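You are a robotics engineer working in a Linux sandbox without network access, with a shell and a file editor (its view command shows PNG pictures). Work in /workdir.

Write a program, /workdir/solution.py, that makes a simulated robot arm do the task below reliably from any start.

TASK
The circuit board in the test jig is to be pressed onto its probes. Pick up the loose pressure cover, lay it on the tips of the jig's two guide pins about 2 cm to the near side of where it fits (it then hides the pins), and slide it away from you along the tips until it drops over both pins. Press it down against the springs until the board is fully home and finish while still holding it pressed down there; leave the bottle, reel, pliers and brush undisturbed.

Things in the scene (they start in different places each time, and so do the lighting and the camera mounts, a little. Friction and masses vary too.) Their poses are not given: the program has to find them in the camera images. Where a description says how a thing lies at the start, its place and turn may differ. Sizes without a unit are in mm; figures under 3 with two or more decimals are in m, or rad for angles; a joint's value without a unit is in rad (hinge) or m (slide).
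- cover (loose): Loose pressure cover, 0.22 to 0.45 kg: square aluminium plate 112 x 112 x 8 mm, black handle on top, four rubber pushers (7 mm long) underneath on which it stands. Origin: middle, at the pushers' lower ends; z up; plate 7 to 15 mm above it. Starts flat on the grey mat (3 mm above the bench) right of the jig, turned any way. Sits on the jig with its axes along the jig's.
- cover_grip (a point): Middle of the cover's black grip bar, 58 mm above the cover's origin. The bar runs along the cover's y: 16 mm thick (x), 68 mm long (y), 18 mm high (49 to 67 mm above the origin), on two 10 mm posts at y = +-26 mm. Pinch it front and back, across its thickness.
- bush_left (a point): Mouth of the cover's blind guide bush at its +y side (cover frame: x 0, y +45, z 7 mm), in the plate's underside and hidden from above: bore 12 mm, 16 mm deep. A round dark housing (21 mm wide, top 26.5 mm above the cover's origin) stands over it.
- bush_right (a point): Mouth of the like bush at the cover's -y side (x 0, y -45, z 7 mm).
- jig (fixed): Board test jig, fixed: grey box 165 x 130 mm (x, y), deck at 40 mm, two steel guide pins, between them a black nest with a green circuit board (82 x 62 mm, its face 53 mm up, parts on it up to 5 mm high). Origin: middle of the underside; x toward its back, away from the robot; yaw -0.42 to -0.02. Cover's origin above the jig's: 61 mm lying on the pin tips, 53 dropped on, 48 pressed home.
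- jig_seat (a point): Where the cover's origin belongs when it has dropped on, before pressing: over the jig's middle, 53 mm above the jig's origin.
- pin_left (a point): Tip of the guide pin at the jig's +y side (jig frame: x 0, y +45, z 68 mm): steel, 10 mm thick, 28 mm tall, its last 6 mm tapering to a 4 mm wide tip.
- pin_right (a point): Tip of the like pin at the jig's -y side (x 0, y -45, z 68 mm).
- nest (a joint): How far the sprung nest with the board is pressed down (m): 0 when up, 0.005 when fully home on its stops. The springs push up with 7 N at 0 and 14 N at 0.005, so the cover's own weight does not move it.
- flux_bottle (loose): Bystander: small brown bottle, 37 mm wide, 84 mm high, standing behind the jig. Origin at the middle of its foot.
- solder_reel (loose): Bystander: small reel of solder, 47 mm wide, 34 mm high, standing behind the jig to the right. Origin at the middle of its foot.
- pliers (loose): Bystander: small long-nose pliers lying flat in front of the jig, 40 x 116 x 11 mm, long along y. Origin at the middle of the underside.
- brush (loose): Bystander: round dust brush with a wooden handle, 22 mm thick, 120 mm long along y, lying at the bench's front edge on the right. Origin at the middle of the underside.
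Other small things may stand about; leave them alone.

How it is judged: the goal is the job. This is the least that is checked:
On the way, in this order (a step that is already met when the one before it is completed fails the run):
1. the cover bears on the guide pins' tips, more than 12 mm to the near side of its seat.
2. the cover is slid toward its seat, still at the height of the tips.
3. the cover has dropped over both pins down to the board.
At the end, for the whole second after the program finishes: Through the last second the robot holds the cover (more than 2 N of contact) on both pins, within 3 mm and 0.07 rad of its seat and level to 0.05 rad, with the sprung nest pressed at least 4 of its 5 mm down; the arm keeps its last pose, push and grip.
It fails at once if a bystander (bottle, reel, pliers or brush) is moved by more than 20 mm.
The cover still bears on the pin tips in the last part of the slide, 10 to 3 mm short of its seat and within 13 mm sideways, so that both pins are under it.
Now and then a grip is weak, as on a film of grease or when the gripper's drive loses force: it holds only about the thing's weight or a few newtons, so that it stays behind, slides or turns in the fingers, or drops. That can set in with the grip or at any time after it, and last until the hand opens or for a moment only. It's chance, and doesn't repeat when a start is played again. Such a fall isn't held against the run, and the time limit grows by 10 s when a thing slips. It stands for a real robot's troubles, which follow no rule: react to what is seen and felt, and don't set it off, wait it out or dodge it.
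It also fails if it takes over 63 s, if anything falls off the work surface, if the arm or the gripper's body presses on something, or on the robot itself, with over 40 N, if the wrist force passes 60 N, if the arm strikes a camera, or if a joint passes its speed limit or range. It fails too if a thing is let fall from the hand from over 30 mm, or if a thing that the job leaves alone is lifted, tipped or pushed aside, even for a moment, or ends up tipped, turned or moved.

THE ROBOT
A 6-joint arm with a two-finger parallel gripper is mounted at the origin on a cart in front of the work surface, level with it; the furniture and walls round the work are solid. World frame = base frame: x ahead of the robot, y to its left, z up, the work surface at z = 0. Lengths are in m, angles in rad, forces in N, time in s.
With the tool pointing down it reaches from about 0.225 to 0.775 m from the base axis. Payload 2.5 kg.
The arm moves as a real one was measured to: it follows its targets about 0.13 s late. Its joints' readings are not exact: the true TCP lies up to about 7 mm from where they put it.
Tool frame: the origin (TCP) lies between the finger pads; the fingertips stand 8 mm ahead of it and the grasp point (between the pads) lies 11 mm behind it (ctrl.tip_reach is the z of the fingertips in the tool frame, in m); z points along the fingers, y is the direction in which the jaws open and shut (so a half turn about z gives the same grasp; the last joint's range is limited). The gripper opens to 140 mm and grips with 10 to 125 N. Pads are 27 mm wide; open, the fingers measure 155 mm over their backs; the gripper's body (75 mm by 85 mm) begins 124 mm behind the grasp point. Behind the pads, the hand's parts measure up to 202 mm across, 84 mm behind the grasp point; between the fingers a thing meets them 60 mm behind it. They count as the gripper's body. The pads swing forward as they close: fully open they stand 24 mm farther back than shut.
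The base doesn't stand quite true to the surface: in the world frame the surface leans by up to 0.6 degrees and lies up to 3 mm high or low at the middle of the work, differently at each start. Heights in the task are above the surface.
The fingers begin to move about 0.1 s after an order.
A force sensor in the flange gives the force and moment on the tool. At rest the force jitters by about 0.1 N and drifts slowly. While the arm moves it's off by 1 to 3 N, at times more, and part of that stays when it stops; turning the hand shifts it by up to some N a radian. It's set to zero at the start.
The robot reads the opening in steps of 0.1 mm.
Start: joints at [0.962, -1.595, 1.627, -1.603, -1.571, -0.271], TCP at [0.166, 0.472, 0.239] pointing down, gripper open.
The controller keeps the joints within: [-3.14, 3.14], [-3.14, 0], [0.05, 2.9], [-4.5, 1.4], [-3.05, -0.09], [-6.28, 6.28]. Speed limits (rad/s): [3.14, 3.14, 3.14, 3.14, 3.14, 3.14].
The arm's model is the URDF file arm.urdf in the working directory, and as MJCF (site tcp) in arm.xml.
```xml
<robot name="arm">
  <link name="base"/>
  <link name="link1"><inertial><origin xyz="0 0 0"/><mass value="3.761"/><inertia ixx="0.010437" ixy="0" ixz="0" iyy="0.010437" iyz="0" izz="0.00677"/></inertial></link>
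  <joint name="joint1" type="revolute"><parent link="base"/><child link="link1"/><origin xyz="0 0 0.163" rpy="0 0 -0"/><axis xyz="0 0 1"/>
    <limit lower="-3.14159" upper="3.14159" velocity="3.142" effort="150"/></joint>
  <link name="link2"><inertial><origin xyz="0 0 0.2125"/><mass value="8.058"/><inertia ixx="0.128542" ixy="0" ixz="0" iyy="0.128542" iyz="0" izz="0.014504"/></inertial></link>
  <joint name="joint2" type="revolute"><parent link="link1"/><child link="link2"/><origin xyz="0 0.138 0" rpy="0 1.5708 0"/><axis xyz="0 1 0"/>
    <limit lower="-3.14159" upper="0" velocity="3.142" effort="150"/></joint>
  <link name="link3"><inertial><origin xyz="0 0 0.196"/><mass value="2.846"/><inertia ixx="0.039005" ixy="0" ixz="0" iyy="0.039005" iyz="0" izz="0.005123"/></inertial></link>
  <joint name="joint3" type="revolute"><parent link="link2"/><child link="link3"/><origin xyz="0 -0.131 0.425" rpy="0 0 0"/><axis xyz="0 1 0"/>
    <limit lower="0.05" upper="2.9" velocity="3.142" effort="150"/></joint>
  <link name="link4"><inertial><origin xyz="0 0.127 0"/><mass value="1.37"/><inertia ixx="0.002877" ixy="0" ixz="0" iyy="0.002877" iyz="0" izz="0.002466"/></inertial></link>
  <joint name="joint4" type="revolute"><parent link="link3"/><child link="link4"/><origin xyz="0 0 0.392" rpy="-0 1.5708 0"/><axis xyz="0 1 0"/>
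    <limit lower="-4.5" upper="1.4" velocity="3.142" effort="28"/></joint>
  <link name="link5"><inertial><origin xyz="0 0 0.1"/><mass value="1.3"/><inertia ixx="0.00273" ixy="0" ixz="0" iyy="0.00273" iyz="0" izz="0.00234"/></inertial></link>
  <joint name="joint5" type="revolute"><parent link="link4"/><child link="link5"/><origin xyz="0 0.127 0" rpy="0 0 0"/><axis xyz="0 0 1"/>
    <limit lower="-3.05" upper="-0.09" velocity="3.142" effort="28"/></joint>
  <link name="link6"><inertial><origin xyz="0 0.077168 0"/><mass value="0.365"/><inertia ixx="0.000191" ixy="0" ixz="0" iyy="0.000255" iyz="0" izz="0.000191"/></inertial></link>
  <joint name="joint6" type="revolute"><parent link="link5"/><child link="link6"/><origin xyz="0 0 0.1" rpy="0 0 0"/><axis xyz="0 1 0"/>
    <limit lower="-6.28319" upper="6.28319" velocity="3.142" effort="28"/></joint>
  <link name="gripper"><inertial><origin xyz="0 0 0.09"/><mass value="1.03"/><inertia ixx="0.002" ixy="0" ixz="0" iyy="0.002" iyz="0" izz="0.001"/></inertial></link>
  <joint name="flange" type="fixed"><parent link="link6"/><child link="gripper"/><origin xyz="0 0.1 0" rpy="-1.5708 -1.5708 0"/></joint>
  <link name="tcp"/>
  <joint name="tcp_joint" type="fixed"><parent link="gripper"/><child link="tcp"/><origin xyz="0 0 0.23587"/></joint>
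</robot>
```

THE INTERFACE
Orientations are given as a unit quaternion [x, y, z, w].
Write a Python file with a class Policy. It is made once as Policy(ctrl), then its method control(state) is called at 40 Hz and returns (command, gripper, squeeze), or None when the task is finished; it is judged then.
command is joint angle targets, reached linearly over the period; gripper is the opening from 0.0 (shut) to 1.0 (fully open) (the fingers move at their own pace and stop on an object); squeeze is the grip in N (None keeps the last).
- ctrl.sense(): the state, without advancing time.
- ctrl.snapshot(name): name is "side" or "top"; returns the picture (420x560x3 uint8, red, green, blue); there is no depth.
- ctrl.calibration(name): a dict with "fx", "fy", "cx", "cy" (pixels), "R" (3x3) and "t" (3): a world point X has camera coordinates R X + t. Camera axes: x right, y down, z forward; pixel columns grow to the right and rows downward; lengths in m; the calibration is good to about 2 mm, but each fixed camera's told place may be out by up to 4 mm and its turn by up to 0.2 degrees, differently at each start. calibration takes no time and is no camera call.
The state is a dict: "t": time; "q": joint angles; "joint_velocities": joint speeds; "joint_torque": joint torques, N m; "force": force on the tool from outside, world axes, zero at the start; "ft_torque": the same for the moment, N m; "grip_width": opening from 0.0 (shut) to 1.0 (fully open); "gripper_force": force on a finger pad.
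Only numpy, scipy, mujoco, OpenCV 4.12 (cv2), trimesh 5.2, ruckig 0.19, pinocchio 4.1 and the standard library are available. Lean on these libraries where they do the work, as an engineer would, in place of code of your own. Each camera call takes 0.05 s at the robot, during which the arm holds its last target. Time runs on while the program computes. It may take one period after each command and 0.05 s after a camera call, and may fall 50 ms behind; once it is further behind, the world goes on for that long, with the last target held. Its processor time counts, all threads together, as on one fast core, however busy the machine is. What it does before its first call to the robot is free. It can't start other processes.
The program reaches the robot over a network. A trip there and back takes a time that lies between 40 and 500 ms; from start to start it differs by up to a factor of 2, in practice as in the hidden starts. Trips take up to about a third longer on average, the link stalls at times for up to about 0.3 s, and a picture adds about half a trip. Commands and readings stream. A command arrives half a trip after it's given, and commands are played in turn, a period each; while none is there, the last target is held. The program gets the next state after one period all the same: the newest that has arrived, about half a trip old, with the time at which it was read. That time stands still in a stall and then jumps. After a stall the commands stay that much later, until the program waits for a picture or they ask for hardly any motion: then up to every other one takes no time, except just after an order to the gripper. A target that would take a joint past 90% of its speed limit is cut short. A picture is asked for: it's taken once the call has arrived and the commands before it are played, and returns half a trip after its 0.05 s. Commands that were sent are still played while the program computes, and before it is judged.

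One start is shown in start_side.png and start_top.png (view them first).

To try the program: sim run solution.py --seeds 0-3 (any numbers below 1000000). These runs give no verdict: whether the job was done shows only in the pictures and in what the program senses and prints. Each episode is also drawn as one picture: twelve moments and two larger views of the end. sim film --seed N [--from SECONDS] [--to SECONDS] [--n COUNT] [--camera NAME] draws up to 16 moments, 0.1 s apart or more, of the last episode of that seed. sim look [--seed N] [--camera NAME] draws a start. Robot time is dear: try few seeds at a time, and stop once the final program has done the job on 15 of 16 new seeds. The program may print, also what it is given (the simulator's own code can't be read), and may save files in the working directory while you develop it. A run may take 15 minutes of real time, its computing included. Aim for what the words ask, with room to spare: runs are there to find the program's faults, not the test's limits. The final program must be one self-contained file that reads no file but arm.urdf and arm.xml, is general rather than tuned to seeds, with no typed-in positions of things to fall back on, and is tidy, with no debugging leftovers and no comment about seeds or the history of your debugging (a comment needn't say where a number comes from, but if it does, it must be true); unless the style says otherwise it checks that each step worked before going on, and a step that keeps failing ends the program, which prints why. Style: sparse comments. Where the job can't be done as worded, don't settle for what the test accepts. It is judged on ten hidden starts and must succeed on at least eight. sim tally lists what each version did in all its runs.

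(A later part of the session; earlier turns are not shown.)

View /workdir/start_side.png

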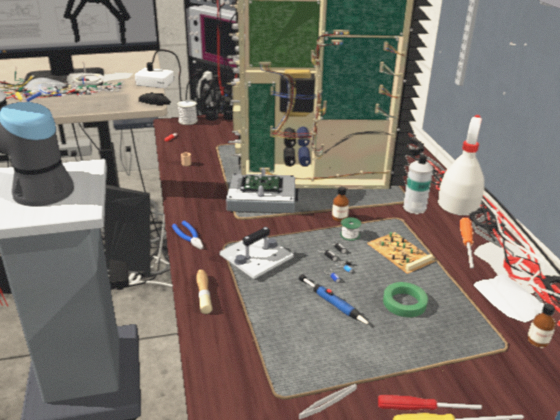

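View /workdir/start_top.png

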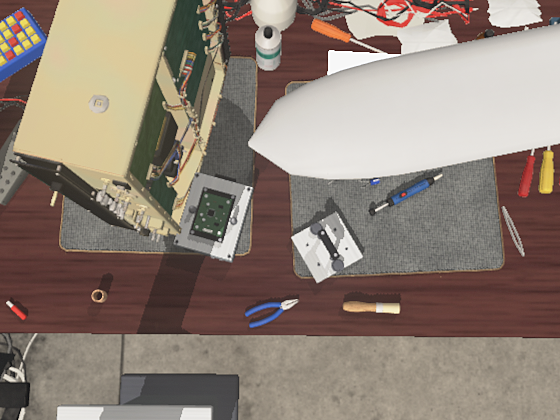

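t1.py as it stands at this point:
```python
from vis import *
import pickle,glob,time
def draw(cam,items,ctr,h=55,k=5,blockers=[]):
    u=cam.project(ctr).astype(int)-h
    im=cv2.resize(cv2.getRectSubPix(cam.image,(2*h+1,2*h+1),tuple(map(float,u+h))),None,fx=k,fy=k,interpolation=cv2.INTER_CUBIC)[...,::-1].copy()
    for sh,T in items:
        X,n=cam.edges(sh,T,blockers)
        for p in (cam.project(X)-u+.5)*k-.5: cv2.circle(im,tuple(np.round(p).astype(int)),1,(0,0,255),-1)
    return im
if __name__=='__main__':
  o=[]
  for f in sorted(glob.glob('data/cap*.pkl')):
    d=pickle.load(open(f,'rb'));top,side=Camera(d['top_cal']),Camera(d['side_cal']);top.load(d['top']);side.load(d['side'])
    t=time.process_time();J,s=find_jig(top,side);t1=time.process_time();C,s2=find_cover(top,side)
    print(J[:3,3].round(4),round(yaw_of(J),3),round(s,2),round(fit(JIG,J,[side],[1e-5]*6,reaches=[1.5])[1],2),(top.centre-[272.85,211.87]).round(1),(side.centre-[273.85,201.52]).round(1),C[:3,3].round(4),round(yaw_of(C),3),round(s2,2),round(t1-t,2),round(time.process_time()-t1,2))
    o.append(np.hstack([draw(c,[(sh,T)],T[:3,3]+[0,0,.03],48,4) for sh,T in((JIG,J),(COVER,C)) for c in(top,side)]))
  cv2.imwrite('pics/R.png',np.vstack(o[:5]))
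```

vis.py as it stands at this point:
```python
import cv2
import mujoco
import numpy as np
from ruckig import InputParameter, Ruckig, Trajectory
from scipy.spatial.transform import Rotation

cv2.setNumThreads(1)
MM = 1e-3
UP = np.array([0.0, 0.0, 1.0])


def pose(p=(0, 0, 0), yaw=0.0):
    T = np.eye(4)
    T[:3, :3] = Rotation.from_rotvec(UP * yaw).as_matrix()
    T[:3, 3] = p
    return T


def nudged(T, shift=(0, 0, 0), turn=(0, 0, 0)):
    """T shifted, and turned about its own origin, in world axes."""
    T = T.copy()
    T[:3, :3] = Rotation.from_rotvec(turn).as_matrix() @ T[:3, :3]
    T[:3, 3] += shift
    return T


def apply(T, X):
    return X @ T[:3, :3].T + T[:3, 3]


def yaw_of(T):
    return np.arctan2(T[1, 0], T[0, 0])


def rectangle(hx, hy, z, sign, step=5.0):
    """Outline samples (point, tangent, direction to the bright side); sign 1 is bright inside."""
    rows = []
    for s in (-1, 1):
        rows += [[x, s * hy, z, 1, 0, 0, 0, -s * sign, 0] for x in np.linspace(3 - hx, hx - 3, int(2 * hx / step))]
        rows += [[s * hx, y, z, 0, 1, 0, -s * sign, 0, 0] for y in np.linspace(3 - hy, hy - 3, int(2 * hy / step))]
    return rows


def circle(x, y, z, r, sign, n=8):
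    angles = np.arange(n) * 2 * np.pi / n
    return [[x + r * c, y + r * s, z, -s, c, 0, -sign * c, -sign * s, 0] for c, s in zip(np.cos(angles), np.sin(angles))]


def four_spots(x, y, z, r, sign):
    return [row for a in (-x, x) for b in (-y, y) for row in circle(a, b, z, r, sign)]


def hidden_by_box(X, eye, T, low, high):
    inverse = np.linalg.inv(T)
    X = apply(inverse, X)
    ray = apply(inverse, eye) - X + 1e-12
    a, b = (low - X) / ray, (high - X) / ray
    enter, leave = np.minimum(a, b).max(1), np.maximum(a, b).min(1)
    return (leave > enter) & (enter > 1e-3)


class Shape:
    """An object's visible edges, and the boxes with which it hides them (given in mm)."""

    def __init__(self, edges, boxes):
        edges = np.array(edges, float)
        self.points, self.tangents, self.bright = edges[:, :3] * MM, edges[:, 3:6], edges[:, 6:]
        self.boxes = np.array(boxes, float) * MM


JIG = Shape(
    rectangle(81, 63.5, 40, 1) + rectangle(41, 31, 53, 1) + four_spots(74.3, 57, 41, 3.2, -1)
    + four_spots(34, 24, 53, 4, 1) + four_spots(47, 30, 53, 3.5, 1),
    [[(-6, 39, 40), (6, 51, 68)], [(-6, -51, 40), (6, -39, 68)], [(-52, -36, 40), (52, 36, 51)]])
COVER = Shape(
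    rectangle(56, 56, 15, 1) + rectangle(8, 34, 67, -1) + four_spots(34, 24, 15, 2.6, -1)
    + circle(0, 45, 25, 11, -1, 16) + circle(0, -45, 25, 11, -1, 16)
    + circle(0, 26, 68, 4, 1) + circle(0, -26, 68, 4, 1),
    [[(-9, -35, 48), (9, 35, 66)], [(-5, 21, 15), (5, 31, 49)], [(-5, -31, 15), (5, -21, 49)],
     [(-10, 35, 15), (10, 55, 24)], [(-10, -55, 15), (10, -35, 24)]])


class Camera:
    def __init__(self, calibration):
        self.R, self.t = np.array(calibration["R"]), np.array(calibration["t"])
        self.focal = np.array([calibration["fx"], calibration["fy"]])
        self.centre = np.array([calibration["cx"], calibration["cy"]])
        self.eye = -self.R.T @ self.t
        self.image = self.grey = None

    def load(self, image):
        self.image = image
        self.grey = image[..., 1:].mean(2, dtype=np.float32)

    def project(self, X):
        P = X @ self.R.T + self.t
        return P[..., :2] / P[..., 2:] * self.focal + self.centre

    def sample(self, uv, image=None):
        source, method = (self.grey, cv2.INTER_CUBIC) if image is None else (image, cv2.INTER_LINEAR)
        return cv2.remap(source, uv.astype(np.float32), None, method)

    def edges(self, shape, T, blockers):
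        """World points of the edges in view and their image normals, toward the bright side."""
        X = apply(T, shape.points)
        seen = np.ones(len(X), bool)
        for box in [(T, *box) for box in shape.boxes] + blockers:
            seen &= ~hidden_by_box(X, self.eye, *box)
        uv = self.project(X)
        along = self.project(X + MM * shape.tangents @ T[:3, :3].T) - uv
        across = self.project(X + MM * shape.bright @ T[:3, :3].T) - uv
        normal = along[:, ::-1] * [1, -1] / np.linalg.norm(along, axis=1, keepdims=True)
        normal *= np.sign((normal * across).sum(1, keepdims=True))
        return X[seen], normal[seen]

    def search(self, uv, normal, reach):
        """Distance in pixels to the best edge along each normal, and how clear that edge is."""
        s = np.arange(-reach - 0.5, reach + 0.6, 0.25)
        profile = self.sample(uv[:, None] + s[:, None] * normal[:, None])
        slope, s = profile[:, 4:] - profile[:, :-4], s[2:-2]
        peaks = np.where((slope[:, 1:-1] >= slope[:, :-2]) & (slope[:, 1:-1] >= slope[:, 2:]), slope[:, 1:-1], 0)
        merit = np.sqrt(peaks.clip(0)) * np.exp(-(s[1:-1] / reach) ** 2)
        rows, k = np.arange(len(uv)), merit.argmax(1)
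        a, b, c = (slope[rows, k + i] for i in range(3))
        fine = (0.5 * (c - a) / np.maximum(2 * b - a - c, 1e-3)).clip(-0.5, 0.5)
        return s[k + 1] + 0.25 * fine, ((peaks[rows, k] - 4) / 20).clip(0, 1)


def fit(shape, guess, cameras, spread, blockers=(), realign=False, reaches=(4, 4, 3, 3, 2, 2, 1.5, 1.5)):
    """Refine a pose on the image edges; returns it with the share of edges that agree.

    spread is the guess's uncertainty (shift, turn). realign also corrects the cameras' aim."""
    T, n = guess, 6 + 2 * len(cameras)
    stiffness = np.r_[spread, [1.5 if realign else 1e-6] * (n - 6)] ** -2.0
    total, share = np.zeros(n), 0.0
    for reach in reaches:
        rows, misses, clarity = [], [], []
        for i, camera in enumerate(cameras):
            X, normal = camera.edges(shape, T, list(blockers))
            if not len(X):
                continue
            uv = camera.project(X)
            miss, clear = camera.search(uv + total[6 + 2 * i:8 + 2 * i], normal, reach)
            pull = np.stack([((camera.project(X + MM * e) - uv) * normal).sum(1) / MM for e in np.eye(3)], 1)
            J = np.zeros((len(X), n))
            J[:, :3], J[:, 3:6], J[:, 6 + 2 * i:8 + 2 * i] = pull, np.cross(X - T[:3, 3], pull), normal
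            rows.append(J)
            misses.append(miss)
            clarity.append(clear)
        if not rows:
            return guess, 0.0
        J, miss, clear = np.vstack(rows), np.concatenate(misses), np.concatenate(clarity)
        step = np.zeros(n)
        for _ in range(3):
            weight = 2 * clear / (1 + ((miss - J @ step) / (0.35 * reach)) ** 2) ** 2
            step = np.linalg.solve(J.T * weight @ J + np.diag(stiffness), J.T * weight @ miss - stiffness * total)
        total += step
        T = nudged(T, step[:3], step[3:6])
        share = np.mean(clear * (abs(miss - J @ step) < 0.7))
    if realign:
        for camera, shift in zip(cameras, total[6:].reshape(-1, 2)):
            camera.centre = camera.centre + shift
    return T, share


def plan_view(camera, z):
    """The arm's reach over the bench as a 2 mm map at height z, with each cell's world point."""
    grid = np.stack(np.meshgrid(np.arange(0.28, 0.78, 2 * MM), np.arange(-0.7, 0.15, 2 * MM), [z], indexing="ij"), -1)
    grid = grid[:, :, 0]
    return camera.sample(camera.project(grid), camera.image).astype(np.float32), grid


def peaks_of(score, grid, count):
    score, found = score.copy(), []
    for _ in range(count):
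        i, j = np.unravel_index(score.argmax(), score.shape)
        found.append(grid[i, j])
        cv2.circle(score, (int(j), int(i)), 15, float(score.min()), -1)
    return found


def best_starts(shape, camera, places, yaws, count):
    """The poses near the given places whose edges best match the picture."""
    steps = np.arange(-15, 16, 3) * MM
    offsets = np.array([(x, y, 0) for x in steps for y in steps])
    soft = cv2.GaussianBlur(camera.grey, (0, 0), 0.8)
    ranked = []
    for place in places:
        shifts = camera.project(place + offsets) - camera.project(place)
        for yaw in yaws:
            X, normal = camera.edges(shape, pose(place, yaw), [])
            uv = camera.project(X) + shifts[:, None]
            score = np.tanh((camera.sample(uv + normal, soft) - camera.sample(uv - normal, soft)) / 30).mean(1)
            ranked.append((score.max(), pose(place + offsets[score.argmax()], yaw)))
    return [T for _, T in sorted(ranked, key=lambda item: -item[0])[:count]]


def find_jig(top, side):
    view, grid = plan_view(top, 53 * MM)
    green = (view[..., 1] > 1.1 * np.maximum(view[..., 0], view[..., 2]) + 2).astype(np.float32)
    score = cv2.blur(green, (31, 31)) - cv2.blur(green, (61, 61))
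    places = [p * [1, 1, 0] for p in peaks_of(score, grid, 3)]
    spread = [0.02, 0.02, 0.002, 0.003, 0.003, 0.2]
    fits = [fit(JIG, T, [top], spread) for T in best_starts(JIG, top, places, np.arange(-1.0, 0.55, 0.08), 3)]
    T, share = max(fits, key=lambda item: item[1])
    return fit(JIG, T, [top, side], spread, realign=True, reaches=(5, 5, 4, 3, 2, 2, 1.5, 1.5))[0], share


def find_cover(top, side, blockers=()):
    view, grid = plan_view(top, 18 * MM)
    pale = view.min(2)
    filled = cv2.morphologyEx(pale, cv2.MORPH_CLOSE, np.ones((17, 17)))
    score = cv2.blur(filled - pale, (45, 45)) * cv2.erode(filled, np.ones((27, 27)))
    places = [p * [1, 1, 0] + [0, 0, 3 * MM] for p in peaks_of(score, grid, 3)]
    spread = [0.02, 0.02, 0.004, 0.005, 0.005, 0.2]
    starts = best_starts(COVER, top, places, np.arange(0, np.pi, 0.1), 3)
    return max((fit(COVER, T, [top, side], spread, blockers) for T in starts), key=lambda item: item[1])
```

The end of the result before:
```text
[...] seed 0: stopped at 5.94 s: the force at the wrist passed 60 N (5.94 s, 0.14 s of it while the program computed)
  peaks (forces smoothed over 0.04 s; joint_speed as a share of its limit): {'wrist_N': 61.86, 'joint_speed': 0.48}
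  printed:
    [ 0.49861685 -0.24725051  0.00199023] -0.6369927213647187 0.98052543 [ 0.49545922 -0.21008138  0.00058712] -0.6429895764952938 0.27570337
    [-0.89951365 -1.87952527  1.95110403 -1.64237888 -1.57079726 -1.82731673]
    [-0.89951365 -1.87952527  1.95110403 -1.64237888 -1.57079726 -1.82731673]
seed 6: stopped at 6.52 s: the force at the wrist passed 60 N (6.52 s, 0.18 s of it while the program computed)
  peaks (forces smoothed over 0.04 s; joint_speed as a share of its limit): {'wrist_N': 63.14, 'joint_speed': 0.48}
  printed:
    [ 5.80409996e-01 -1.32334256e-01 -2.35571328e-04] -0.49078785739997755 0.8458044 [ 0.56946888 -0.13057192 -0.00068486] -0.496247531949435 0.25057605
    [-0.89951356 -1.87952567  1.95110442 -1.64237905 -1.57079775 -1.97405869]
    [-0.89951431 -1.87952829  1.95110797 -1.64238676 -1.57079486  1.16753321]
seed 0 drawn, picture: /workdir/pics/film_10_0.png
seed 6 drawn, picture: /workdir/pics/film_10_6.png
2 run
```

```bash
cd /workdir; python - <<'E'
s=open('vis.py').read()
a=s.index("def find_cover")
s=s[:a]+'''def cover_template(yaw):
    x, y = np.meshgrid(*[np.arange(-66, 67, 2)] * 2, indexing="ij")
    u, v = abs(x * np.cos(yaw) + y * np.sin(yaw)), abs(y * np.cos(yaw) - x * np.sin(yaw))
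    return cv2.GaussianBlur(((u < 56) & (v < 56) & (u > 10)).astype(np.float32), (0, 0), 1.5)


def find_cover(top, side, blockers=()):
    view, grid = plan_view(top, 18 * MM)
    pale = np.pad(view.min(2), 33, mode="edge")
    yaws = np.arange(0, np.pi, np.pi / 24)
    match = np.array([cv2.matchTemplate(pale, cover_template(yaw), cv2.TM_CCOEFF_NORMED) for yaw in yaws])
    spread = [0.02, 0.02, 0.004, 0.005, 0.005, 0.2]
    fits = []
    for i, j in peaks_of(match.max(0), 3):
        T = pose(grid[i, j] - 15 * MM * UP, yaws[match[:, i, j].argmax()])
        fits.append(fit(COVER, fit(COVER, T, [top], spread, blockers)[0], [top, side], spread, blockers))
    return max(fits, key=lambda item: item[1])
'''
s=s.replace("def peaks_of(score, grid, count)","def peaks_of(score, count)").replace("found.append(grid[i, j])","found.append((i, j))").replace("[p * [1, 1, 0] for p in peaks_of(score, grid, 3)]","[grid[cell] * [1, 1, 0] for cell in peaks_of(score, 3)]")
open('vis.py','w').write(s)
E
python t1.py
```

```text
[ 0.5668 -0.1617 -0.003 ] -0.262 0.94 0.74 [-1.1  1.2] [1.4 0.6] [ 0.4853 -0.4857  0.0006] -0.079 0.82 0.42 0.46
[ 0.493  -0.1465  0.001 ] -0.603 0.97 0.7 [-1.1 -0.8] [-1.3 -1.2] [ 0.5177 -0.3976  0.0018] 2.037 0.65 0.41 0.43
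[ 0.4986 -0.2473  0.002 ] -0.637 0.98 0.8 [-1.7 -1.3] [-1.2 -0.9] [ 0.4812 -0.4163  0.0052] 0.135 0.74 0.41 0.43
[ 0.4717 -0.1854 -0.002 ] -0.404 0.97 0.81 [-1.1  0.4] [0.5 0.4] [ 0.5151 -0.3951  0.0012] 1.899 0.72 0.39 0.4
[ 5.804e-01 -1.323e-01 -2.000e-04] -0.491 0.85 0.69 [-0.4  0.4] [ 0.2 -1.8] [ 0.5012 -0.4145  0.0038] 1.508 0.7 0.41 0.45
[ 0.4434 -0.1195 -0.002 ] -0.529 0.97 0.68 [-0.8 -0.1] [-0.9 -1.9] [ 0.4744 -0.436  -0.0026] 1.21 0.73 0.4 0.46
[ 0.5593 -0.2022 -0.    ] -0.554 0.98 0.79 [-1.4  0.5] [ 0.4 -1.1] [ 0.472  -0.4248  0.0033] 2.121 0.7 0.43 0.47
[ 0.431  -0.1304  0.    ] -0.548 0.98 0.74 [-1.3 -1. ] [-1.4 -1.1] [ 0.4613 -0.4351  0.0006] 1.641 0.69 0.45 0.43
```

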